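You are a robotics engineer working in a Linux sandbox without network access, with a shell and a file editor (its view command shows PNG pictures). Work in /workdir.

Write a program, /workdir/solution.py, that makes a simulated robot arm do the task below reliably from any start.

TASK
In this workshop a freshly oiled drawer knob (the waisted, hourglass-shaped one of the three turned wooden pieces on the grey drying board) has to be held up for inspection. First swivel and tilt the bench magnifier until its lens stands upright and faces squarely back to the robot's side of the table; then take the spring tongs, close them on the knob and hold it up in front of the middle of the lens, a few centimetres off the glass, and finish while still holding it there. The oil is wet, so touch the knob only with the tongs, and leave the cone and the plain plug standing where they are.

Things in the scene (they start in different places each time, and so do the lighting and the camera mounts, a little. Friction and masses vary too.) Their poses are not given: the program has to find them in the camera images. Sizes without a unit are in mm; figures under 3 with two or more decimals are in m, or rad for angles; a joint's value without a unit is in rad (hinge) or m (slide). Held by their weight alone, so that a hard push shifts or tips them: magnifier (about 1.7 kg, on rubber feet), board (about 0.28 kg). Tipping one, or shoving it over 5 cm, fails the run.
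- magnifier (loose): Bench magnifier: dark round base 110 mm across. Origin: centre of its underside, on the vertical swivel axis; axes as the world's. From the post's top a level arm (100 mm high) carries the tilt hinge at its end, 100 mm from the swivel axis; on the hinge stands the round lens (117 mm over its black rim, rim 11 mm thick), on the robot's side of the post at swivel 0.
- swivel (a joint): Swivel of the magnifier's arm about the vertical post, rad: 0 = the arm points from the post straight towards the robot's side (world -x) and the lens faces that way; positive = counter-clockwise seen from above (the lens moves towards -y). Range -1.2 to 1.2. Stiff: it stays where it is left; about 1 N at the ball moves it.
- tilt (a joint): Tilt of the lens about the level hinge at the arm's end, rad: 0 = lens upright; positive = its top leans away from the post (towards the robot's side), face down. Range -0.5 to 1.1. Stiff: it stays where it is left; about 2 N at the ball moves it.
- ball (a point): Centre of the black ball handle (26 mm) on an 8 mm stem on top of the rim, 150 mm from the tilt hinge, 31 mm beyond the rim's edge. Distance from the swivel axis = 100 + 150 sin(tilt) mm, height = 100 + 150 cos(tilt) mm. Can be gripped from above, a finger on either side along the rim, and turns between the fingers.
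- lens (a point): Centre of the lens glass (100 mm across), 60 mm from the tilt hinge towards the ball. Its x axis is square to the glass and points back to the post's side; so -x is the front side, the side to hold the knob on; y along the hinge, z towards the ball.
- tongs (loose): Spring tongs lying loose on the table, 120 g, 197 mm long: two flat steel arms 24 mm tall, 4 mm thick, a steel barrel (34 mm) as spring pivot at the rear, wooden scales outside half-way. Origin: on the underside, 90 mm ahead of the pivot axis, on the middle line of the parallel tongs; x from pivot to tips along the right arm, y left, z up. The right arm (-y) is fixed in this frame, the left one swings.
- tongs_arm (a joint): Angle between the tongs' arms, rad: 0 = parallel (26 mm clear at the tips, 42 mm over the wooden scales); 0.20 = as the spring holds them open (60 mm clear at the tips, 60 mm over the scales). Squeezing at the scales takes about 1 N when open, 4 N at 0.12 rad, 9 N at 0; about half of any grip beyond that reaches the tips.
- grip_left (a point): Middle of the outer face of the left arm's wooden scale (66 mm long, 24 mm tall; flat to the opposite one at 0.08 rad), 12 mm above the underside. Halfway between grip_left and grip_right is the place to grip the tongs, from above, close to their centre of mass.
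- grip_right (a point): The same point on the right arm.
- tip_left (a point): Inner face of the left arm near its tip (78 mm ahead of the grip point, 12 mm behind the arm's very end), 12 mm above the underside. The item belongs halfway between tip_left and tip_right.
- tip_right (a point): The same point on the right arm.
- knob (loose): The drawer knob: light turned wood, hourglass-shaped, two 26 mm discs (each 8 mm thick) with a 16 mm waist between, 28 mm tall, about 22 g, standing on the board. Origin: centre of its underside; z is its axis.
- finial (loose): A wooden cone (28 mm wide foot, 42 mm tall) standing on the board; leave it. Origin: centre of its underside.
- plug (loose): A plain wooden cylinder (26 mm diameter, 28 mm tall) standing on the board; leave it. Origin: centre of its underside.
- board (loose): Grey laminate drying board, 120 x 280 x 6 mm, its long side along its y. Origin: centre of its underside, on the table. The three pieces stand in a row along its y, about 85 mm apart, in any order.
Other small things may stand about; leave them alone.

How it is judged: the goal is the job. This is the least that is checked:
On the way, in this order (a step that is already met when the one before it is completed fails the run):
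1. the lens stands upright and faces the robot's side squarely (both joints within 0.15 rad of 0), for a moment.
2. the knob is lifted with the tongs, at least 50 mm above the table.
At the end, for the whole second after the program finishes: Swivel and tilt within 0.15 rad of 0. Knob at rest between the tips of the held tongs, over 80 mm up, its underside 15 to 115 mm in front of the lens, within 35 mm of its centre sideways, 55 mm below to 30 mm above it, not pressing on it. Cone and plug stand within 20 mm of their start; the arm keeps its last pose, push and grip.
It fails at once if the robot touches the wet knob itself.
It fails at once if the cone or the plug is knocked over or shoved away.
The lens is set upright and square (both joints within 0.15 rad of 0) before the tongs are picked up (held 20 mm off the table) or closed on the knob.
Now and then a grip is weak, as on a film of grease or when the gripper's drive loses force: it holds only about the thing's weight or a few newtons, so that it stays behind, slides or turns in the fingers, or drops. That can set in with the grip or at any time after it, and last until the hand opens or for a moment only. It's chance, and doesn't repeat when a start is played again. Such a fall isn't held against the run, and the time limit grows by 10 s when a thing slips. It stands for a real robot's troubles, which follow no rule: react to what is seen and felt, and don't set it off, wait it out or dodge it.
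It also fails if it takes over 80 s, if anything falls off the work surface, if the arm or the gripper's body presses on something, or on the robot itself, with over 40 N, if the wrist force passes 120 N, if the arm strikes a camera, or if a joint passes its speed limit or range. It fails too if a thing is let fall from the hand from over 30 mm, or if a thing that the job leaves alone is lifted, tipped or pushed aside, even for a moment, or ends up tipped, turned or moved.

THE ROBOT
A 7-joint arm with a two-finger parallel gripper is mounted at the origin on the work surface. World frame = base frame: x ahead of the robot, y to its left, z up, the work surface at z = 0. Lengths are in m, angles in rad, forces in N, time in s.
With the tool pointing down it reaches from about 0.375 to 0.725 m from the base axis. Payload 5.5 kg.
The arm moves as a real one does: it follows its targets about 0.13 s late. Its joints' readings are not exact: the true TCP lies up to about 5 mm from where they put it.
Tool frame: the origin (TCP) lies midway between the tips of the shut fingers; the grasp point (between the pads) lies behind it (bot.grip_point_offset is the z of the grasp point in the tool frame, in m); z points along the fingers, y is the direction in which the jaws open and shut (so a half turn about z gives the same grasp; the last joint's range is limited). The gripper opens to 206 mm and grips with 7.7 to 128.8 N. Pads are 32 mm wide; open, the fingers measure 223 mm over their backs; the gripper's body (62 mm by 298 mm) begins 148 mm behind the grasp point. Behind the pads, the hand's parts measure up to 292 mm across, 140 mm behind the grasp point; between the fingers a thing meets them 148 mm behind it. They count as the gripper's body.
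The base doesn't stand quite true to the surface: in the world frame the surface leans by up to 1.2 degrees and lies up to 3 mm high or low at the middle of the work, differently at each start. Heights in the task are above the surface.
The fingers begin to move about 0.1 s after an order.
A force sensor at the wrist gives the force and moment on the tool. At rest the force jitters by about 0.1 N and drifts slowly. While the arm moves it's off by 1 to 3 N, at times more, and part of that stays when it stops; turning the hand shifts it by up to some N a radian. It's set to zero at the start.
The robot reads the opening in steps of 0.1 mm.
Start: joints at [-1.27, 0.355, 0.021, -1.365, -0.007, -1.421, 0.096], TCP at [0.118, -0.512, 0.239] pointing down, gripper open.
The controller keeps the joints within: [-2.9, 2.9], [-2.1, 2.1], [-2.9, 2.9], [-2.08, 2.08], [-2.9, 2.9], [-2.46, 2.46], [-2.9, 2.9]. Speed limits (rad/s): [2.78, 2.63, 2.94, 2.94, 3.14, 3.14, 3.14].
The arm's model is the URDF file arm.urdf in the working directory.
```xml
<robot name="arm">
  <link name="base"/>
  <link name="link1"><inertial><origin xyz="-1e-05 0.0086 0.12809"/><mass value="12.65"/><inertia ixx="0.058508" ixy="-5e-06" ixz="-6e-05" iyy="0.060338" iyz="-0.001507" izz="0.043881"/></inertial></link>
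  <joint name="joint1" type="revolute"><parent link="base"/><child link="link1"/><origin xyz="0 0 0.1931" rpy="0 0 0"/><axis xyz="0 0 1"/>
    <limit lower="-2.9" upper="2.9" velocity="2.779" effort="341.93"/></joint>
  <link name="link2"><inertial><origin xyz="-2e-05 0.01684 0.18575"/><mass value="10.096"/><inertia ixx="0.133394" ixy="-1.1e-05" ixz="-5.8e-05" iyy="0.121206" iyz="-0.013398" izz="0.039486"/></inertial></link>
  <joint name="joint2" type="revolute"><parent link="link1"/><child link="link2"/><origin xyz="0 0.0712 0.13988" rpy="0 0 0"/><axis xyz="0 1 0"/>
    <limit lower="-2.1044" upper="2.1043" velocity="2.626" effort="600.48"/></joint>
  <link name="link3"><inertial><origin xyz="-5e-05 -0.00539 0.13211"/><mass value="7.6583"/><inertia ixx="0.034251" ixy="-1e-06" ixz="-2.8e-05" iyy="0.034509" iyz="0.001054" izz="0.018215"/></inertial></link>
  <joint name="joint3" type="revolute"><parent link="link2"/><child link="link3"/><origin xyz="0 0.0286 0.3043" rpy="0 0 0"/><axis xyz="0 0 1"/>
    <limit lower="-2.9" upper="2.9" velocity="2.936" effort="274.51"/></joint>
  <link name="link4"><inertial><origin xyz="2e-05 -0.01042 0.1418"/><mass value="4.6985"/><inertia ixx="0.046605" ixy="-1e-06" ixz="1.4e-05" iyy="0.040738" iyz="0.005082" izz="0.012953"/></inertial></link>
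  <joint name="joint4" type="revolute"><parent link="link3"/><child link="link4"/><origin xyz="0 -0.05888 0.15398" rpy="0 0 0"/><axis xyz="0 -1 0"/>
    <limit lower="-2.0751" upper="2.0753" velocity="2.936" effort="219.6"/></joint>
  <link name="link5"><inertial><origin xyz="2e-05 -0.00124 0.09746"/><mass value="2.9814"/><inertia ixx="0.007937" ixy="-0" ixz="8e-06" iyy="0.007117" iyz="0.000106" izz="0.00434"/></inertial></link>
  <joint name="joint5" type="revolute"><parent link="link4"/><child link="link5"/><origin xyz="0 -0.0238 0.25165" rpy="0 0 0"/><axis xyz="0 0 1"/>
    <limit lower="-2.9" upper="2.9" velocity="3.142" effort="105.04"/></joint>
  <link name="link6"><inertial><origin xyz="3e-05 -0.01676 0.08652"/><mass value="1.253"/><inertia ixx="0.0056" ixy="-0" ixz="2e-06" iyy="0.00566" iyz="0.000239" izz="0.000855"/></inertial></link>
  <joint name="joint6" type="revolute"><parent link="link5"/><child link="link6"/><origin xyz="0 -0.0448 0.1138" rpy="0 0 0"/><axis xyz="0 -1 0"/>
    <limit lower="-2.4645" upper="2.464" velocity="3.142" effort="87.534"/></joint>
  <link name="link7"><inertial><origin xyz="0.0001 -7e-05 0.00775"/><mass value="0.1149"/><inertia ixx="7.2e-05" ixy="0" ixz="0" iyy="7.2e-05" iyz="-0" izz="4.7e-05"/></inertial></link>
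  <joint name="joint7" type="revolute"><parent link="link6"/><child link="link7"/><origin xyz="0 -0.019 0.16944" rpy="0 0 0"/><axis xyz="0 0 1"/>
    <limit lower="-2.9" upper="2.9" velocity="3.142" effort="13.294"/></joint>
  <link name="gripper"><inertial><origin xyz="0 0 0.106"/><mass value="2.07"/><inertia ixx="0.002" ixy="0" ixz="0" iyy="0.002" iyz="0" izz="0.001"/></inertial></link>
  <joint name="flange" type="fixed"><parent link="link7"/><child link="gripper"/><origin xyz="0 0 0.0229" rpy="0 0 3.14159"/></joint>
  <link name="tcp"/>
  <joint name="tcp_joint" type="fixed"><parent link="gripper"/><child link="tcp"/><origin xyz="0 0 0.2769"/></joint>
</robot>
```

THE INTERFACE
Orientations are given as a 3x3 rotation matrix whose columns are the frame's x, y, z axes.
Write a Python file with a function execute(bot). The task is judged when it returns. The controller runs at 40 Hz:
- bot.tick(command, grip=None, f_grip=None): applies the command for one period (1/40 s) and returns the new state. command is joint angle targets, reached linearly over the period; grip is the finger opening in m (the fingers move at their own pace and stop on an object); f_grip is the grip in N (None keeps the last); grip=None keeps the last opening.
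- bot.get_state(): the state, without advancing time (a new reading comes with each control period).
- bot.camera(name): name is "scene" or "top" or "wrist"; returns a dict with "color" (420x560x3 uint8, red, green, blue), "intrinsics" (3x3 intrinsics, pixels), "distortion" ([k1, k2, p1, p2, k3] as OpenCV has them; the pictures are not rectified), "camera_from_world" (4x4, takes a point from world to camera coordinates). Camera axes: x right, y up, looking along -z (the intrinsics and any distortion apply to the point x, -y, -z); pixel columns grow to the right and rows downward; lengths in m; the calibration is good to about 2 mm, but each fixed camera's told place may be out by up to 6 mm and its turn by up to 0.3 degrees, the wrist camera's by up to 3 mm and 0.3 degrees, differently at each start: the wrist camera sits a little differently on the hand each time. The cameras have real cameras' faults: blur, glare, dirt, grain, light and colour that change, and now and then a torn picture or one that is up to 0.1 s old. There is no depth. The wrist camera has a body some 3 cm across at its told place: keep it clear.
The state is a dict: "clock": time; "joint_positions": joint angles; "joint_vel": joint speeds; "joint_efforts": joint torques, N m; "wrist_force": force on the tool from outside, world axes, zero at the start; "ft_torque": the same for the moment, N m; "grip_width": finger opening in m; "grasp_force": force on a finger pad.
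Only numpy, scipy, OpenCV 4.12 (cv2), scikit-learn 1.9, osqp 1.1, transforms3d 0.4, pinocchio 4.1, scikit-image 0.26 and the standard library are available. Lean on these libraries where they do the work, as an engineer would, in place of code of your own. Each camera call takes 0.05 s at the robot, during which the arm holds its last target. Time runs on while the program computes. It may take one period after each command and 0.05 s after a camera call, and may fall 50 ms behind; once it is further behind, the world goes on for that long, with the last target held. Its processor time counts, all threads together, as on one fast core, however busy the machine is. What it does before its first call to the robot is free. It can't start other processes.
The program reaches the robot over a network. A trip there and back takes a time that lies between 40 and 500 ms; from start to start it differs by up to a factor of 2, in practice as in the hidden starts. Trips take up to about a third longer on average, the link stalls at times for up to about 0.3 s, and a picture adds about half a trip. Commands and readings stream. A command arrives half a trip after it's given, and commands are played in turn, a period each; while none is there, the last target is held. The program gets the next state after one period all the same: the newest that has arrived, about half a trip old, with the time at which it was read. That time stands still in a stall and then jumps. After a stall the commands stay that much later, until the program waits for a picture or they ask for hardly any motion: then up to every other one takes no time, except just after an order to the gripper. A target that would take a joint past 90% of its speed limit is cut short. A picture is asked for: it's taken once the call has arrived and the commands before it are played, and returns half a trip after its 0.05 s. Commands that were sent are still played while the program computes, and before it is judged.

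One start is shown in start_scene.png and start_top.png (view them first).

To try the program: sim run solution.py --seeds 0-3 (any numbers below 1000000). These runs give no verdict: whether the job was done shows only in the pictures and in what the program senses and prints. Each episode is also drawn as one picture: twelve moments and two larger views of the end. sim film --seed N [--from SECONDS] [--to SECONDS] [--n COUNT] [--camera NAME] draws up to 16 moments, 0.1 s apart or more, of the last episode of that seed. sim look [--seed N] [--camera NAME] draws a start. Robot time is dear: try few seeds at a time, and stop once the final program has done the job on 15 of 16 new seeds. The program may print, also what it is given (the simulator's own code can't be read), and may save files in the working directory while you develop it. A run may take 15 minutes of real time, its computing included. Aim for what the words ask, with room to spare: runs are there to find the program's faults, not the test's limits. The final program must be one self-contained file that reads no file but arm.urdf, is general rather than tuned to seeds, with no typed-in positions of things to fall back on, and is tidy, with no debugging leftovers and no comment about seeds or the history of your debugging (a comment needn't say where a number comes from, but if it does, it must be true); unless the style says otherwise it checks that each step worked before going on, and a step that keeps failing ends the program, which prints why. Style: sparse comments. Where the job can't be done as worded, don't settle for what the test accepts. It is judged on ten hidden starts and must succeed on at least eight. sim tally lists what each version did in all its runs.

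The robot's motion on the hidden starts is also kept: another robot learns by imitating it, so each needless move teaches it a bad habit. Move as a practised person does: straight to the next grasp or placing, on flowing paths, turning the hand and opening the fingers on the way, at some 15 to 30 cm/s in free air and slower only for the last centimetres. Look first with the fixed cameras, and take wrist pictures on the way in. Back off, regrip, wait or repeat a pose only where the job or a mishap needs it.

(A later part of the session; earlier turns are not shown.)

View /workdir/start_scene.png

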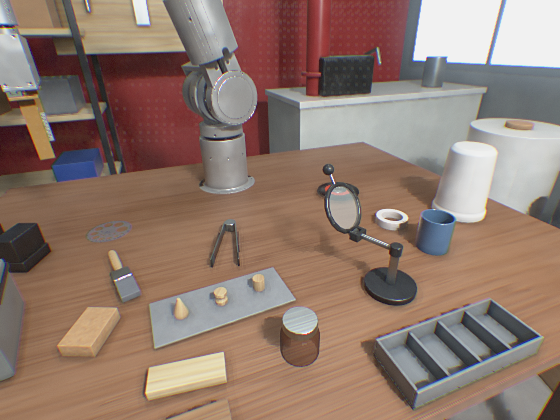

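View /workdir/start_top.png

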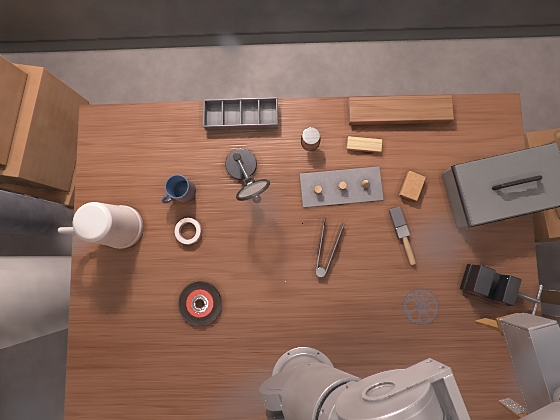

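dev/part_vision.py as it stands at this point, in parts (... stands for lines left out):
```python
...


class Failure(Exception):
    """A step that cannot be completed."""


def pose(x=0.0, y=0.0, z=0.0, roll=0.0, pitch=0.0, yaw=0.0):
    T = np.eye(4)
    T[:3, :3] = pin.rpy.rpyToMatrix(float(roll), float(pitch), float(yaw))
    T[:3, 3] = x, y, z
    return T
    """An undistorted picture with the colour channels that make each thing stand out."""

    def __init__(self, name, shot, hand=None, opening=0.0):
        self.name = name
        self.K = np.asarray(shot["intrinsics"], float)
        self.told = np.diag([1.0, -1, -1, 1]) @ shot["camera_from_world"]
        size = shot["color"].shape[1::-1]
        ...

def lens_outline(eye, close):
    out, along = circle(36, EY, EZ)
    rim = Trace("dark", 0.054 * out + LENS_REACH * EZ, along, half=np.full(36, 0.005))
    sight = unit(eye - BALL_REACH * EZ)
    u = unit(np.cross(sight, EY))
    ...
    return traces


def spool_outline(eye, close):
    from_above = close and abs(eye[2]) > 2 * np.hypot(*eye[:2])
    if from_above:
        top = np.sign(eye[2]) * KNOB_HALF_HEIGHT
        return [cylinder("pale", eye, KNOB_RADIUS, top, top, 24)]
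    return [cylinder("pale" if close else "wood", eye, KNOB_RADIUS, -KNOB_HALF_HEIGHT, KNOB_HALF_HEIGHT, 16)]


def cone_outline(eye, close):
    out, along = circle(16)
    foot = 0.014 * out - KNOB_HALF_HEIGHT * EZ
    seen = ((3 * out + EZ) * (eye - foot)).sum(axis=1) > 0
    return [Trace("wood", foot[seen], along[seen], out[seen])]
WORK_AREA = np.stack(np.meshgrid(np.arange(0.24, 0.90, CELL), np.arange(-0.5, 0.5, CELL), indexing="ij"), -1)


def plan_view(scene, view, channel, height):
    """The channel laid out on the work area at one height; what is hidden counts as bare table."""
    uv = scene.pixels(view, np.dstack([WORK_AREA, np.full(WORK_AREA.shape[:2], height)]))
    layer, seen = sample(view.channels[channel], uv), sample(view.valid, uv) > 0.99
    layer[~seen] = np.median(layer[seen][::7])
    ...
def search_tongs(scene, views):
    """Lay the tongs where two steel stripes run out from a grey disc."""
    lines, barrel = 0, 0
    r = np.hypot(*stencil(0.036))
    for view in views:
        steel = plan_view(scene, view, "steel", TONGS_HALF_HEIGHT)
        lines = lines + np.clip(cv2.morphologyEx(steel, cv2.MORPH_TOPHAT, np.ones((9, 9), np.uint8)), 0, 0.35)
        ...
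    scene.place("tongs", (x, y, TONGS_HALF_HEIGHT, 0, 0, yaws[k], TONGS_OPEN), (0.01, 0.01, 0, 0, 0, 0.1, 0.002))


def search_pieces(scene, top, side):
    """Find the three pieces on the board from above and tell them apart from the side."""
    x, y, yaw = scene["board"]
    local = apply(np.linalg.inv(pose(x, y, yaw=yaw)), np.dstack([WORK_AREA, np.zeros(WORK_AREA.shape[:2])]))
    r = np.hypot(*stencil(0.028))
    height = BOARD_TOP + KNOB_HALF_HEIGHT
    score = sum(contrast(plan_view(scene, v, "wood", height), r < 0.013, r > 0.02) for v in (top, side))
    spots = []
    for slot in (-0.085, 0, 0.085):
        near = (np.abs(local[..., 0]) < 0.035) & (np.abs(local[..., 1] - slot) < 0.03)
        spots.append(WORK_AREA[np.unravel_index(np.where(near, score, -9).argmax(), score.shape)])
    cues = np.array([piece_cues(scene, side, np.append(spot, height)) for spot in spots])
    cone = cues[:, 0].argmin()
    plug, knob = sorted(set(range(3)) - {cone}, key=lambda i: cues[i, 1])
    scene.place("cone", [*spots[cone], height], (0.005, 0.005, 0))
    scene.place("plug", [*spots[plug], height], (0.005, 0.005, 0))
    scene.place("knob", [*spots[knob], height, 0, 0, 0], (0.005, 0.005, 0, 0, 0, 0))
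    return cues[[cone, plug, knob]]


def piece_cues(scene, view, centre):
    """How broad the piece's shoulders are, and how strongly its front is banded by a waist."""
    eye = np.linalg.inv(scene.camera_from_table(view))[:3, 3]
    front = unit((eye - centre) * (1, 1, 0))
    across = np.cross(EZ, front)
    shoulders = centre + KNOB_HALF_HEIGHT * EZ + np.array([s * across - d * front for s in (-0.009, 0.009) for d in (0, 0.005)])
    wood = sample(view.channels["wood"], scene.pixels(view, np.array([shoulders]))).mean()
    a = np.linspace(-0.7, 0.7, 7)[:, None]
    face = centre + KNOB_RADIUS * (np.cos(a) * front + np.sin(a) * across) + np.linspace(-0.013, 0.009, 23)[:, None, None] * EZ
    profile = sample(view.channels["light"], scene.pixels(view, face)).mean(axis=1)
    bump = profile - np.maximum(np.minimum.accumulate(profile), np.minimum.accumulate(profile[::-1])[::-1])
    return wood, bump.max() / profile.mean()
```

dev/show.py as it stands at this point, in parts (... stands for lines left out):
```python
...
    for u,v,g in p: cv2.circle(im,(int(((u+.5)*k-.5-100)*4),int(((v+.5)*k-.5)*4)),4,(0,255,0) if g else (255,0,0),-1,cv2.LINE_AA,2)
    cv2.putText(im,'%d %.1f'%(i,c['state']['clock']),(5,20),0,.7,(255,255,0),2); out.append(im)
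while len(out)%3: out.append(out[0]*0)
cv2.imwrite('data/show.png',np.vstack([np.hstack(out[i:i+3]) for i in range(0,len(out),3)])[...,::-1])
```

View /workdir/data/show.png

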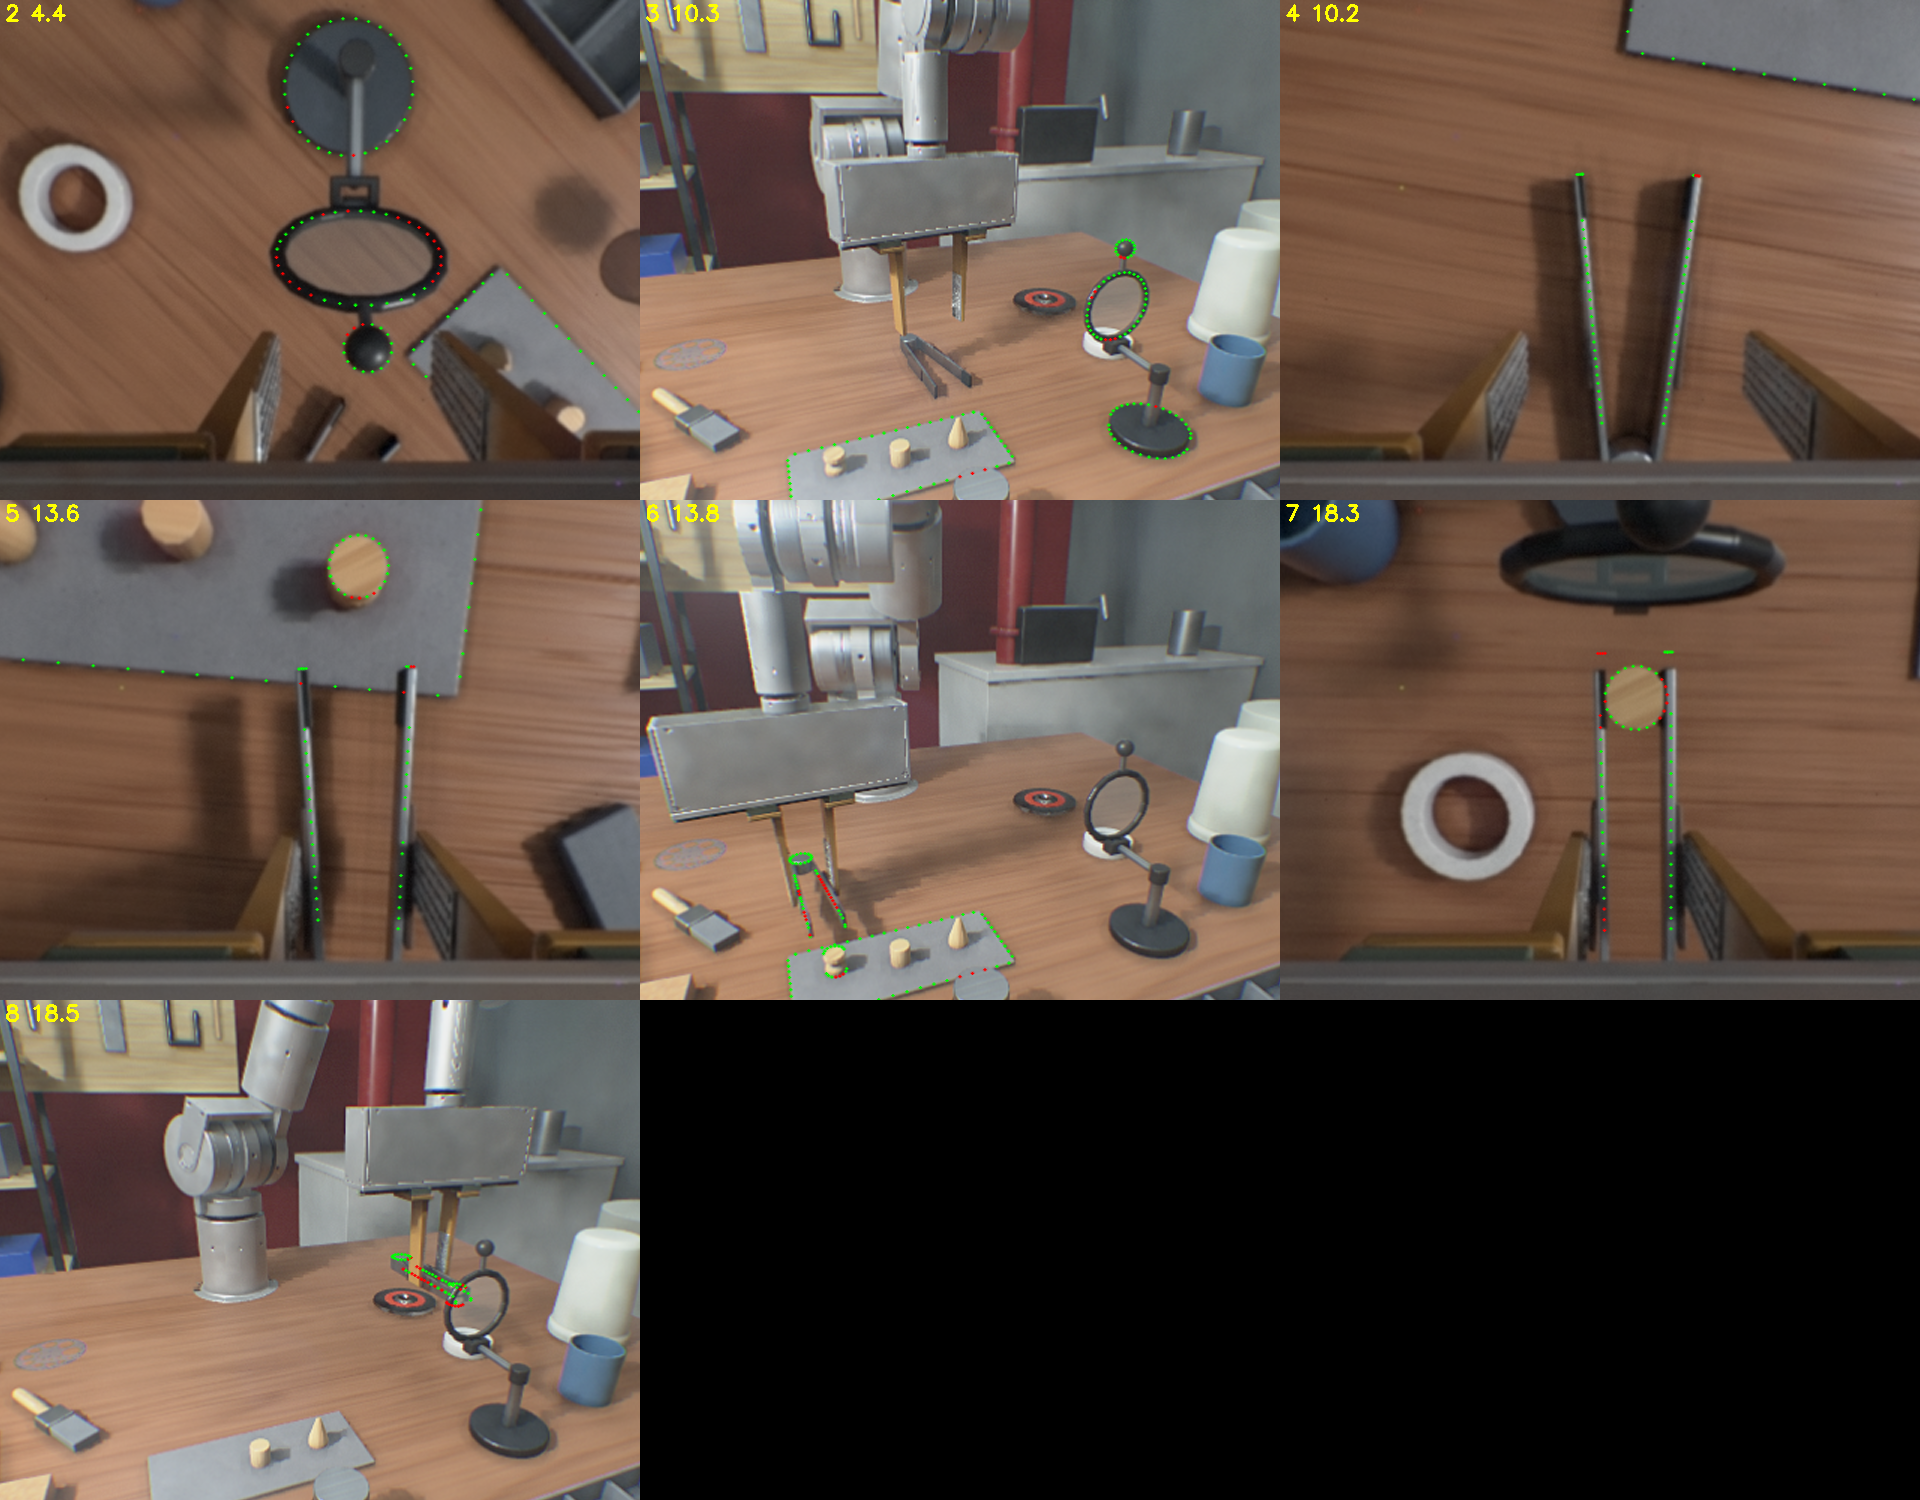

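```bash
cd /workdir; cat > dev/ed.py <<'E'
class Ed:
    def __init__(s,f): s.f=f; s.s=open(f).read()
    def rep(s,a,b):
        assert s.s.count(a)==1,(s.s.count(a),a); s.s=s.s.replace(a,b)
    def between(s,a,b,new):
        i=s.s.index(a); j=s.s.index(b,i) if b else len(s.s); s.s=s.s[:i]+new+s.s[j:]
    def save(s): open(s.f,'w').write(s.s)
E
python3 - <<'E'
import sys; sys.path.insert(0,'dev')
from ed import Ed
e=Ed('dev/part_vision.py')
e.rep('''    """A step that cannot be completed."""
''','''    """A step that cannot be completed."""


class Mishap(Exception):
    """A slip or a miss that calls for a fresh hold of the tongs."""
''')
e.between('def spool_outline','def cone_outline','''def spool_outline(eye, close):
    if close and abs(eye[2]) > 2 * np.hypot(*eye[:2]):
        top = np.sign(eye[2]) * KNOB_HALF_HEIGHT
        return [cylinder("pale", eye, KNOB_RADIUS, top, top, 24)]
    channel = "pale" if close else "wood"
    out = np.repeat(unit(np.cross(EZ, eye)) * [[1], [-1]], 2, axis=0)
    flanks = Trace(channel, KNOB_RADIUS * out + np.array([[-1], [1], [-1], [1]]) * 0.01 * EZ, np.tile(EZ, (4, 1)), out)
    return [cylinder(channel, eye, KNOB_RADIUS, -KNOB_HALF_HEIGHT, KNOB_HALF_HEIGHT, 16), flanks]


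''')
e.rep('Trace("dark", 0.054 * out + LENS_REACH * EZ, along, half=np.full(36, 0.005))','Trace("dark", 0.0535 * out + LENS_REACH * EZ, along, half=np.full(36, 0.0055))')
e.between('def search_pieces',None,'''def search_pieces(scene, top, side):
    """Find the three pieces on the board and tell them apart from the side; False if they look too much alike."""
    x, y, yaw = scene["board"]
    local = apply(np.linalg.inv(pose(x, y, yaw=yaw)), on_work_area(0))
    r = np.hypot(*stencil(0.028))
    height = BOARD_TOP + KNOB_HALF_HEIGHT
    score = contrast(sum(plan_view(scene, v, "wood", height) for v in (top, side)), r < 0.013, r > 0.02)
    spots = []
    for slot in (-0.085, 0, 0.085):
        near = (np.abs(local[..., 0]) < 0.035) & (np.abs(local[..., 1] - slot) < 0.03)
        spots.append(np.append(WORK_AREA[np.unravel_index(np.where(near, score, -9).argmax(), score.shape)], height))
    shoulders, band = np.transpose([piece_cues(scene, side, spot) for spot in spots])
    cone = shoulders.argmin()
    plug, knob = sorted(set(range(3)) - {cone}, key=lambda i: band[i])
    scene.place("cone", spots[cone], (0.005, 0.005, 0))
    scene.place("plug", spots[plug], (0.005, 0.005, 0))
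    scene.place("knob", [*spots[knob], 0, 0, 0], (0.005, 0.005, 0, 0, 0, 0))
    print('cues', shoulders[[cone, plug, knob]], band[[cone, plug, knob]])
    return shoulders[cone] < 0.75 * min(shoulders[plug], shoulders[knob]) and band[knob] > 2 * band[plug] + 0.02


def piece_cues(scene, view, centre):
    """How much wood there is at the piece's shoulders, and how strongly a waist bands its front."""
    eye = np.linalg.inv(scene.camera_from_table(view))[:3, 3]
    front = unit((eye - centre) * (1, 1, 0))
    across = np.cross(EZ, front)
    shoulders = [centre + KNOB_HALF_HEIGHT * EZ + s * across - d * front for s in (-0.009, 0.009) for d in (0, 0.005)]
    wood = sample(view.channels["wood"], scene.pixels(view, np.array([shoulders]))).mean()
    a = np.linspace(-0.7, 0.7, 7)[:, None]
    rows = np.linspace(-0.016, 0.009, 26)[:, None, None] * EZ
    face = centre + KNOB_RADIUS * (np.cos(a) * front + np.sin(a) * across) + rows
    profile = sample(view.channels["light"], scene.pixels(view, face)).mean(axis=1)
    rims = np.minimum(np.maximum.accumulate(profile), np.maximum.accumulate(profile[::-1])[::-1])
    return wood, (rims - profile).max() / profile.mean()


def knob_likeness(scene, view, knob):
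    """How well the knob's silhouette in this pose matches the picture, allowing a small shift."""
    ring = KNOB_RADIUS * circle(20)[0]
    u, v = np.rint(scene.pixels(view, knob[:3])).astype(int)
    half = int(0.024 * view.K[0, 0] / apply(scene.camera_from_table(view), knob[:3])[2])
    window = np.s_[max(v - half - 8, 0):max(v + half + 9, 0), max(u - half - 8, 0):max(u + half + 9, 0)]
    if view.valid[window].shape != (2 * half + 17,) * 2 or view.valid[window].mean() < 0.8:
        return 0.0
    silhouette = np.zeros((2 * half + 1,) * 2, np.uint8)
    for radius, ends in ((1, (-0.014, -0.006)), (0.6, (-0.006, 0.006)), (1, (0.006, 0.014))):
        points = apply(pose(*knob), np.vstack([radius * ring + z * EZ for z in ends]))
        corners = np.rint((scene.pixels(view, points) - (u - half, v - half)) * 16).astype(np.int32)
        cv2.fillConvexPoly(silhouette, cv2.convexHull(corners), 255, cv2.LINE_AA, 4)
    patch = view.channels["pale"][window]
    patch = np.minimum(patch, 0.5 * patch.max())
    return cv2.matchTemplate(patch, np.float32(silhouette), cv2.TM_CCOEFF_NORMED).max()


def search_knob(scene, views, first_views, home):
    """Find a knob that has been dropped or nudged: a small pale spot where there was none, or at its old place."""
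    r = np.hypot(*stencil(0.036))
    ring = np.float32(0.026 / CELL * circle(12)[0][:, :2])
    cells = np.float32(np.moveaxis(np.indices(WORK_AREA.shape[:2]), 0, -1))
    score = 0
    for view in views:
        pale = cv2.blur(plan_view(scene, view, "pale", 0.015), (3, 3))
        score = score + np.maximum(pale - np.max([sample(pale, (cells + d)[..., ::-1]) for d in ring], axis=0), 0)
    before = cv2.dilate(np.minimum(*(plan_view(scene, v, "pale", 0.015) for v in first_views)), np.ones((5, 5), np.uint8))
    score -= 2 * before * (np.linalg.norm(WORK_AREA - home[:2], axis=2) > 0.04)
    for other in ("cone", "plug"):
        score[np.linalg.norm(WORK_AREA - scene[other][:2], axis=2) < 0.022] = 0
    options = []
    for cell in best_cells(score, 3):
        floor = BOARD_TOP if on_board(scene, WORK_AREA[cell]) else 0.0
        poses = [(floor + KNOB_HALF_HEIGHT, 0, 0, 0)]
        poses += [(floor + KNOB_RADIUS, 0, np.pi / 2, yaw) for yaw in np.arange(0, np.pi, np.pi / 12)]
        for knob in (np.array([*WORK_AREA[cell], *p]) for p in poses):
            likeness = [knob_likeness(scene, view, knob) for view in views]
            options.append((score[cell] + sum(likeness), max(likeness), knob))
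    print('knob options', [(round(float(o[0]), 2), round(float(o[1]), 2), o[2].round(3)) for o in sorted(options, key=lambda o: -o[0])[:3]], [score[c] for c in best_cells(score, 3)])
    _, likeness, knob = max(options, key=lambda o: o[0])
    scene.place("knob", knob, (0.005, 0.005, 0, 0, 0, 0.15 * (knob[4] > 0)))
    return likeness > 0.7


def on_board(scene, point, margin=0.0):
    x, y, yaw = scene["board"]
    local = (np.asarray(point)[..., :2] - (x, y)) @ pose(yaw=yaw)[:2, :2]
    return np.all(np.abs(local) < np.add((0.06, 0.14), margin), axis=-1)


def search_clutter(scene, views):
    """Spots on the table, away from the job's own things, where both fixed cameras show something other than wood."""
    grey, pale = (np.minimum(*(plan_view(scene, v, channel, 0.01) for v in views)) for channel in ("grey", "pale"))
    points = WORK_AREA[::3, ::3][cv2.blur(np.maximum(grey, pale), (3, 3))[::3, ::3] > 0.13]
    x, y, _, _, _, yaw, _ = scene["tongs"]
    by_tongs = np.all(np.abs((points - (x, y)) @ pose(yaw=yaw)[:2, :2]) < (0.125, 0.05), axis=1)
    by_magnifier = np.linalg.norm(points - scene["magnifier"][:2], axis=1) < 0.07
    return points[~(by_tongs | by_magnifier | on_board(scene, points, 0.015))]
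''')
e.rep('''def plan_view(''','''def on_work_area(height):
    return np.dstack([WORK_AREA, np.full(WORK_AREA.shape[:2], height)])


def plan_view(''')
e.rep('scene.pixels(view, np.dstack([WORK_AREA, np.full(WORK_AREA.shape[:2], height)]))','scene.pixels(view, on_work_area(height))')
e.rep('''    r = np.hypot(*stencil(0.036))
    ring = np.float32''','''    ring = np.float32''')
e.rep('''        self.name = name
''','''        self.name, self.hand = name, hand
''')
e.save()

e=Ed('dev/part_task.py')
e.rep('FREE_SPEED, NEAR_SPEED, ACCELERATION = 0.30, 0.12, 0.8','FREE_SPEED, CARRY_SPEED, NEAR_SPEED = 0.30, 0.24, 0.12')
e.rep('''        start, clock, rate, stopped = self.opening, 0.0, 1.0, False''','''        start, clock, rate, stopped = self.opening, 0.0, 1.0, False''')
e.rep('''length, along, v = distance[-1], [0.0], 0.0
''','''length, along, v, acceleration = distance[-1], [0.0], 0.0, 2 * speed
''')
e.rep('v + ACCELERATION * PERIOD, np.sqrt(2 * ACCELERATION * left), 0.02 + 4 * left if soft else speed)','v + acceleration * PERIOD, np.sqrt(2 * acceleration * left), 0.02 + 4 * left if soft else speed)')
e.rep('np.pad(along, 3, "edge"), 7','np.pad(along, 4, "edge"), 9')
e.between('    def look(self','\n\n# ---','''    def bumped(self, limit):
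        """A test for the wrist force having changed by more than the limit from what it is now."""
        before = np.array(self.state["wrist_force"])
        return lambda: np.linalg.norm(self.state["wrist_force"] - before) > limit

    def look(self, *cameras):
        """Take pictures; the wrist camera goes last, so that the arm has come to rest by then."""
        if cameras == ("wrist",):
            self.wait(0.15)
        shots = [self.bot.camera(name) for name in cameras]
        self.state = self.bot.get_state()
        return [View(name, shot, self.hand(), self.state["grip_width"]) for name, shot in zip(cameras, shots)]
''')
e.between('TRIES = 4',None,'''TRIES = 4
GOOD_MATCH = 0.5
LENS_TOLERANCE = 0.07
WIDE, LIGHT_HOLD, PINCH = 0.100, 0.0505, 0.036
ON_KNOB = (0.0395, 0.0465)
FINGERTIP_HEIGHT = 0.006
TIPS_HEIGHT = BOARD_TOP + 0.003 + TONGS_HALF_HEIGHT
OFF_THE_GLASS = 0.048
NOMINAL_HOLD = pose(z=TONGS_HALF_HEIGHT - FINGERTIP_HEIGHT)

# Boxes (centre, half size) about the fingertips, x ahead and z up: the gripper's body, the fingers, the held tongs.
HAND_BOXES = np.array([[(0, 0, 0.27), (0.032, 0.15, 0.12)], [(0, 0, 0.075), (0.02, 0.038, 0.075)],
                       [(-0.008, 0.022, 0.006), (0.099, 0.003, 0.012)], [(-0.008, -0.022, 0.006), (0.099, 0.003, 0.012)]])


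def tongs_angle(width):
    """The angle between the arms when the pads are this far apart."""
    return np.interp(width, (0.031, 0.042, 0.0492, 0.061), (-0.15, 0, 0.08, 0.20))


def clearance(path, spheres, boxes=HAND_BOXES):
    """The least gap between the boxes, anywhere on the path, and spheres (x, y, z, radius)."""
    local = np.array([apply(np.linalg.inv(pose(*p[:3], yaw=p[3])), spheres[:, :3]) for p in path])
    beyond = np.maximum(np.abs(local[:, None] - boxes[:, None, 0]) - boxes[:, None, 1], 0)
    return (np.linalg.norm(beyond, axis=3) - spheres[:, 3]).min()


class Job:
    def __init__(self, bot):
        self.arm = Arm(bot)
        self.pad_depth = -bot.grip_point_offset
        self.scene = self.first_views = self.knob_home = self.tongs_home = self.clutter = None
        self.hold = NOMINAL_HOLD
        self.knob_in_tongs = None
        self.knob_disturbed = False

    def run(self):
        self.survey()
        view = self.set_lens()
        for attempt in range(TRIES):
            try:
                self.take_tongs(view)
                self.take_knob()
                self.present()
                return
            except Mishap as mishap:
                print("Mishap:", mishap)
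                if attempt == TRIES - 1:
                    raise Failure(f"{mishap}, after {TRIES} tries") from None
                self.recover()
                view = None

    # ---- frames and routes

    def at(self, point, yaw):
        """The arm's place for a point and heading given on the table."""
        T = self.scene.to_arm @ pose(*point, yaw=yaw)
        return np.append(T[:3, 3], yaw + wrap(np.arctan2(T[1, 0], T[0, 0]) - yaw))

    def ball_place(self, swivel, tilt):
        ball = apply(lens_frame(*self.scene["magnifier"][:2], swivel, tilt), BALL_REACH * EZ)
        return self.at(ball - self.pad_depth * EZ, swivel)

    def tongs_place(self):
        x, y, z, _, _, yaw, _ = self.scene["tongs"]
        return self.at((x, y, max(z - TONGS_HALF_HEIGHT, 0) + FINGERTIP_HEIGHT), wrap(yaw))

    def tips_place(self, point, yaw):
        """The arm's place that brings the middle of the held tongs' tips to a point, heading along yaw."""
        goal = self.at(point, yaw - np.arctan2(self.hold[1, 0], self.hold[0, 0]))
        return goal - np.append(apply(pose(yaw=goal[3]) @ self.hold, TIP_AHEAD * EX), 0)

    def obstacles(self, with_knob):
        scene = self.scene
        post, lens = np.append(scene["magnifier"][:2], 0), lens_frame(*scene["magnifier"])
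        groups = [(apply(lens, 0.0535 * circle(16, EY, EZ)[0] + LENS_REACH * EZ), 0.008),
                  (apply(lens, [LENS_REACH * EZ, BALL_REACH * EZ]), 0.013),
                  (np.linspace(lens[:3, 3], post + HINGE * EZ, 5), 0.016),
                  (np.linspace(post, post + HINGE * EZ, 5), 0.014),
                  (post + 0.043 * circle(16)[0] + 0.006 * EZ, 0.012),
                  ([scene["plug"], scene["cone"], scene["cone"] + 0.014 * EZ], 0.016)]
        if with_knob:
            groups.append(([scene["knob"][:3]], KNOB_RADIUS))
        if self.knob_disturbed:
            groups.append((np.c_[self.clutter, np.full(len(self.clutter), 0.015)], 0.006))
        return np.vstack([np.c_[apply(scene.to_arm, points), np.full(len(points), r)] for points, r in groups])

    def clearest(self, routes, with_knob=True):
        """The first of the routes that has room to spare, or else the roomiest."""
        spheres = self.obstacles(with_knob)
        paths = [curve(self.arm.place, *route) for route in routes]
        gaps = np.array([min(clearance(path[5::8], spheres), 0.015) for path in paths])
        print('gaps', gaps)
        return paths[np.argmax(gaps > gaps.max() - 0.002)]

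    # ---- looking

    def refine(self, views, things, reach=12):
        if views[-1].name == "wrist":
            self.scene.loosen("wrist", [0.001] * 3 + [0.002] * 3)
        match = self.scene.fit(views, things, reach)
        log(self, 'refine', match, views)
        return match

    def survey(self):
        for _ in range(TRIES):
            scene = self.scene = Scene()
            views = self.first_views = self.arm.look("top", "scene")
            search_magnifier(scene, views)
            search_board(scene, views)
            search_tongs(scene, views)
            match = scene.fit(views, ["magnifier", "board", "tongs"], 4)
            told_apart = search_pieces(scene, *views)
            match.update(scene.fit(views, ["knob", "plug", "cone"], 2))
            log(self, 'survey', match, views)
            if told_apart and min(match.values()) > GOOD_MATCH:
                scene.to_arm = scene.table_frame(scene["table"])
                self.knob_home, self.tongs_home = scene["knob"], scene["tongs"]
                self.clutter = search_clutter(scene, views)
                return
        raise Failure(f"the {min(match, key=match.get) if told_apart else 'knob'} cannot be made out")

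    def lens_is_set(self, side):
        scene = self.scene
        x, y = scene["magnifier"][:2]
        scene.place("magnifier", (x, y, *search_lens(scene, [side], x, y)[1]), (0.002, 0.002, 0.1, 0.1))
        match = self.refine([side], ["magnifier", "board"], 4)
        return match["magnifier"] > GOOD_MATCH and np.abs(scene["magnifier"][2:]).max() < LENS_TOLERANCE

    def hand_on_table(self, view):
        return np.linalg.inv(self.scene.to_arm) @ view.hand @ pose(roll=np.pi)

    def expect_tongs(self, view, spread):
        T = self.hand_on_table(view) @ self.hold
        angle = tongs_angle(self.arm.state["grip_width"])
        self.scene.place("tongs", (*T[:3, 3], *pin.rpy.matrixToRpy(T[:3, :3].copy()), angle), spread)

    def holds_tongs(self):
        return self.arm.state["grasp_force"] > 0.5 and self.arm.state["grip_width"] > PINCH - 0.002

    def grip_changed(self):
        """A test for the fingers having closed, given way or lost their load for several readings in a row."""
        width, readings = self.arm.state["grip_width"], {}

        def test():
            state = self.arm.state
            readings[state["clock"]] = abs(state["grip_width"] - width) > 0.002 or not self.holds_tongs()
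            return sum(list(readings.values())[-3:]) == 3
        return test

    # ---- the steps

    def set_lens(self):
        """Turn the lens by its ball; returns a wrist view of the tongs if the hand has already moved over them."""
        arm, scene = self.arm, self.scene
        for _ in range(TRIES):
            hover = shifted(self.ball_place(*scene["magnifier"][2:]), up=0.05)
            middle = (arm.place + hover) / 2
            middle[2] = hover[2] + 0.02
            arm.move(middle, hover, opening=0.07)
            scene.loosen("magnifier", (0.001, 0.001, 0.02, 0.02))
            match = self.refine(arm.look("wrist"), ["magnifier", "board"])
            turned = match["magnifier"] > 0.35 and self.turn_ball()
            view = None
            if turned:
                hover = shifted(self.tongs_place(), up=0.085)
                arm.move(shifted(arm.place, ahead=-0.08, up=0.02), shifted(hover, up=0.07), hover, opening=WIDE)
                side, view = arm.look("scene", "wrist")
            else:
                arm.move(shifted(arm.place, up=max(hover[2] - arm.place[2], 0.03)), opening=0.07)
                side, = arm.look("scene")
            if self.lens_is_set(side):
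                return view
        raise Failure("the lens cannot be set upright and square")

    def turn_ball(self):
        arm, angles = self.arm, self.scene["magnifier"][2:]
        grasp = self.ball_place(*angles)
        if not arm.move(shifted(grasp, up=0.025), grasp, speed=CARRY_SPEED, soft=True, opening=0.05, stop=arm.bumped(12)):
            return False
        turned = 0.02 < arm.grip(0.015, 10) < 0.03
        if turned:
            arc = np.array([self.ball_place(*(k * angles)) for k in np.linspace(1, 0, 100)])
            turned = arm.follow(arc, NEAR_SPEED, soft=True, stop=lambda: arm.state["grip_width"] < 0.02)
        arm.opening = 0.06
        arm.wait(0.2)
        return turned

    def take_tongs(self, view):
        arm, scene = self.arm, self.scene
        if view is None:
            hover = shifted(self.tongs_place(), up=0.085)
            arm.move(shifted(arm.place, ahead=-0.06 * (arm.place[2] > 0.24), up=0.02), hover, opening=WIDE)
            view, = arm.look("wrist")
        scene.loosen("tongs", (0.004, 0.004, 0, 0, 0, 0.04, 0))
        if self.refine([view], ["tongs", "board"])["tongs"] < GOOD_MATCH:
            raise Mishap("the tongs are not where they were seen")
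        grasp = self.tongs_place()
        fingers = np.array([[(0, side * 0.04, 0.075), (0.018, 0.012, 0.075)] for side in (-1, 1)])
        knob = np.append(apply(scene.to_arm, scene["knob"][:3]), 0.018)
        if clearance([grasp], knob[None], fingers) < 0:
            raise Failure("the wet knob lies where the fingers must go to take the tongs")
        if not arm.move(shifted(grasp, up=0.04), grasp, speed=CARRY_SPEED, soft=True, opening=0.08, stop=arm.bumped(12)):
            raise Mishap("the fingers met something on the way down to the tongs")
        self.hold = NOMINAL_HOLD
        arm.grip(LIGHT_HOLD, 30, pace=0.08)
        if not self.holds_tongs():
            raise Mishap("the fingers did not get hold of the tongs")

    def choose_heading(self):
        """The heading for the tongs at the knob that leaves most room, turning the hand as little as need be."""
        knob, spheres = self.scene["knob"], self.obstacles(with_knob=False)
        lying = abs(knob[4]) > 1
        yaws = wrap(knob[5] + np.arange(4) * np.pi / 2) if lying else np.arange(-1.6, 1.61, 0.1)

        def merit(yaw):
            around = self.tips_place((*knob[:2], TIPS_HEIGHT), yaw)
            gap = clearance([around, shifted(around, ahead=-0.055, up=0.025)], spheres)
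            overreach = max(abs(np.hypot(*around[:2]) - 0.55) - 0.19, 0)
            return min(gap, 0.03) - overreach - 0.01 * abs(yaw - self.arm.place[3] / 2), gap

        yaw = max(yaws, key=merit)
        print('heading', yaw, merit(yaw))
        if merit(yaw)[1] < 0:
            raise Failure("the knob lies where the tongs cannot get at it")
        return yaw

    def take_knob(self):
        arm, scene = self.arm, self.scene
        yaw = self.choose_heading()
        ready = shifted(self.tips_place((*scene["knob"][:2], TIPS_HEIGHT), yaw), ahead=-0.055, up=0.025)
        routes = [(shifted(arm.place, up=0.045 + up), shifted(ready, ahead=-back, up=0.01 + up), ready)
                  for up, back in ((0, 0.025), (0.04, 0.025), (0.04, 0.1), (0.1, 0.025))]
        if not arm.follow(self.clearest(routes), stop=self.grip_changed()):
            raise Mishap("the tongs slipped on the way to the knob")

        views = arm.look("scene", "wrist")
        scene.loosen("knob", (0.003, 0.003, 0, 0, 0, 0))
        if self.refine(views[1:], ["knob", "board"])["knob"] < GOOD_MATCH:
            self.knob_disturbed = True
            raise Mishap("the knob is not where it was seen")
        self.expect_tongs(views[1], (0.003, 0.002, 0.002, 0.01, 0.06, 0.03, 0.01))
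        match = scene.fit(views, ["tongs"], 6)
        hold = np.linalg.inv(self.hand_on_table(views[1])) @ pose(*scene["tongs"][:6])
        drift = apply(hold, TIP_AHEAD * EX) - apply(self.hold, TIP_AHEAD * EX)
        log(self, 'held %s' % drift, match, views)
        if match["tongs"] < GOOD_MATCH or np.abs(drift).max() > 0.008 or not self.holds_tongs():
            raise Mishap("the tongs have shifted in the fingers")
        self.hold = hold

        around = self.tips_place((*scene["knob"][:2], TIPS_HEIGHT), yaw)
        bumped, changed = arm.bumped(6), self.grip_changed()
        self.knob_disturbed = True
        if not arm.move(shifted(around, ahead=-0.03, up=0.004), around, speed=NEAR_SPEED, soft=True,
                        stop=lambda: bumped() or changed()):
            raise Mishap("the tongs slipped or met something beside the knob")
        if not ON_KNOB[0] < arm.grip(PINCH, 30, pace=0.04) < ON_KNOB[1] or arm.state["grasp_force"] < 15:
            raise Mishap("the tongs did not close firmly on the knob")
        tongs = np.linalg.inv(scene.to_arm) @ pose(*arm.place[:3], yaw=arm.place[3]) @ self.hold
        self.knob_in_tongs = np.linalg.inv(tongs) @ pose(*scene["knob"])

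    def present(self):
        arm, scene = self.arm, self.scene
        aim = apply(lens_frame(*scene["magnifier"]), (-OFF_THE_GLASS, 0, LENS_REACH))
        goal = self.tips_place(aim, scene["magnifier"][2])
        turn = shifted(goal, ahead=-0.03)
        turn[1] = arm.place[1] + 0.3 * (goal[1] - arm.place[1])
        routes = [(shifted(arm.place, ahead=-back, up=up), shifted(turn, ahead=-back / 2), goal)
                  for up, back in ((0.08, 0), (0.13, 0), (0.06, 0.06), (0.03, 0.14))]
        changed = self.grip_changed()
        path = self.clearest(routes, with_knob=False)
        for _ in range(TRIES):
            if not arm.follow(path, CARRY_SPEED, stop=changed):
                raise Mishap("the grip gave way while the knob was carried")
            miss = aim - self.see_held_knob()
            print('miss', miss)
            if np.linalg.norm(miss) < 0.015:
                return
            path = curve(arm.place, arm.place + np.append(miss, 0))
        raise Mishap("the knob does not stay in front of the lens")

    def see_held_knob(self):
        """Where the knob is, allowing for the tongs having turned in the fingers."""
        scene = self.scene
        view, = self.arm.look("wrist")
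        if not (self.holds_tongs() and ON_KNOB[0] < self.arm.state["grip_width"] < ON_KNOB[1]):
            raise Mishap("the knob has slipped from the tongs")
        before, options = (scene.x.copy(), scene.P.copy()), []
        for pitch in (0, 0.25, -0.25, 0.5, -0.5, 0.75):
            scene.x, scene.P = before[0].copy(), before[1].copy()
            T = self.hand_on_table(view) @ self.hold @ pose(pitch=pitch) @ self.knob_in_tongs
            scene.place("knob", (*T[:3, 3], *pin.rpy.matrixToRpy(T[:3, :3].copy())), (0.005, 0.003, 0.006, 0, 0, 0))
            options.append((scene.fit([view], ["knob"], 8)["knob"], scene["knob"][:3]))
            log(self, 'final %s' % pitch, {'knob': options[-1][0]}, [view])
            if options[-1][0] > 0.6:
                break
        match, knob = max(options, key=lambda o: o[0])
        if match < 0.35:
            raise Mishap("the knob is not seen between the tips")
        return knob

    def recover(self):
        """Put down whatever is still held, then find the knob and the tongs again."""
        arm, scene = self.arm, self.scene
        arm.wait(0.3)
        if self.knob_in_tongs is not None and self.holds_tongs() and ON_KNOB[0] < arm.state["grip_width"] < ON_KNOB[1]:
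            self.return_knob()
        self.knob_in_tongs = None
        holding = self.holds_tongs()
        if holding and arm.opening < LIGHT_HOLD:
            arm.grip(LIGHT_HOLD, 30)
        views = self.look_around(WIDE if not holding else None) if self.knob_disturbed or not holding else None
        if self.holds_tongs():
            self.lay_tongs_down()
            views = self.look_around(WIDE, height=0.16, for_knob=False)
        for _ in range(TRIES):
            search_tongs(scene, views)
            scene.loosen("tongs", (0, 0, 0.002, 0, 0.03, 0, 0))
            if self.refine(views, ["tongs"], 6)["tongs"] > GOOD_MATCH:
                return
            views = self.look_around(WIDE, height=0.28, for_knob=False)
        raise Failure("the tongs cannot be found again")

    def look_around(self, opening, height=0.22, for_knob=True):
        arm, scene = self.arm, self.scene
        for _ in range(TRIES):
            x = min(arm.place[0], scene["magnifier"][0] - 0.28)
            vantage = np.array([max(x, 0.38), arm.place[1], height, 0])
            routes = [(shifted(arm.place, ahead=-back, up=up), vantage) for up, back in ((0.1, 0), (0.03, 0.08))]
            if np.abs(vantage - arm.place).max() > 0.01:
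                arm.follow(self.clearest(routes, with_knob=False), opening=opening)
            views = arm.look("scene", "wrist")
            self.refine(views, ["board"])
            if not (for_knob and self.knob_disturbed):
                return views
            if search_knob(scene, views, self.first_views, self.knob_home):
                self.refine(views[1:], ["knob"], 6)
                return views
            height = 0.3
        raise Failure("the knob cannot be found again")

    def return_knob(self):
        arm = self.arm
        down = self.tips_place((*self.knob_home[:2], TIPS_HEIGHT), 0.2)
        routes = [(shifted(arm.place, ahead=-back), shifted(down, ahead=-back, up=0.12), shifted(down, up=0.05), down)
                  for back in (0, 0.05)]
        bumped, changed = arm.bumped(8), self.grip_changed()
        arm.follow(self.clearest(routes, with_knob=False), CARRY_SPEED, soft=True, stop=lambda: bumped() or changed())

    def lay_tongs_down(self):
        arm, spheres = self.arm, self.obstacles(with_knob=True)
        x, y = self.tongs_home[:2]
        spots = [self.at((x, y + d, FINGERTIP_HEIGHT + 0.001), 0) for d in (0, 0.05, -0.05, 0.1, -0.1)]
        spot = max(spots, key=lambda s: min(clearance([s], spheres), 0.035))
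        routes = [(shifted(arm.place, up=up), shifted(spot, up=0.05 + up), spot) for up in (0, 0.06)]
        arm.follow(self.clearest(routes), CARRY_SPEED, soft=True, stop=arm.bumped(25))
        arm.grip(0.08, 30, pace=0.08)


def execute(bot):
    try:
        Job(bot).run()
    except Failure as reason:
        print("Stopped:", reason)
''')
e.save()
E
cat > dev/mk.sh <<'E'
cat dev/part_vision.py dev/part_task.py dev/part_log.py $1 > dev/t.py
E
sh dev/mk.sh; cat > dev/off2.py <<'E'
import sys,pickle,glob; sys.path.insert(0,'dev')
from part_vision import *
np.set_printoptions(precision=2,suppress=True,linewidth=170)
ims=[]
for f in sorted(glob.glob('data/c_*')):
    d=pickle.load(open(f,'rb')); sc=Scene(); vs=[View(c['name'],c) for c in d[:2]]
    search_magnifier(sc,vs);search_board(sc,vs);search_tongs(sc,vs);sc.fit(vs,['magnifier','board','tongs'],4)
    print(search_pieces(sc,*vs), sc.fit(vs,['knob','plug','cone'],2))
    im=cv2.undistort(d[0]['color'],d[0]['intrinsics'],d[0]['distortion'])
    c=search_clutter(sc,vs)
    for p in sc.pixels(vs[0],np.c_[c,c[:,0]*0]): cv2.circle(im,tuple(p.astype(int)),1,(0,255,0))
    ims.append(im[90:330,110:470])
cv2.imwrite('data/show.png',np.vstack([np.hstack(ims[:4]),np.hstack(ims[4:])])[...,::-1])
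E
python3 dev/off2.py
```

View /workdir/data/show.png

```text
cues [0.14 0.4  0.37] [0.09 0.02 0.13]
True {'knob': np.float64(0.85), 'plug': np.float64(0.8), 'cone': np.float64(1.0)}
cues [0.1  0.47 0.5 ] [0.05 0.05 0.09]
False {'knob': np.float64(0.825), 'plug': np.float64(0.8), 'cone': np.float64(0.96)}
cues [0.1  0.37 0.43] [0.03 0.09 0.14]
False {'knob': np.float64(0.85), 'plug': np.float64(0.925), 'cone': np.float64(1.0)}
cues [0.12 0.44 0.45] [0.02 0.03 0.1 ]
True {'knob': np.float64(0.875), 'plug': np.float64(0.875), 'cone': np.float64(1.0)}
cues [0.09 0.33 0.38] [0.05 0.03 0.16]
True {'knob': np.float64(0.8), 'plug': np.float64(0.875), 'cone': np.float64(1.0)}
cues [0.15 0.31 0.46] [0.05 0.02 0.07]
True {'knob': np.float64(0.95), 'plug': np.float64(0.85), 'cone': np.float64(0.8)}
cues [0.16 0.41 0.46] [0.05 0.01 0.06]
True {'knob': np.float64(0.875), 'plug': np.float64(0.85), 'cone': np.float64(1.0)}
cues [0.04 0.31 0.34] [0.05 0.1  0.1 ]
False {'knob': np.float64(0.95), 'plug': np.float64(0.875), 'cone': np.float64(0.9230769230769231)}
```

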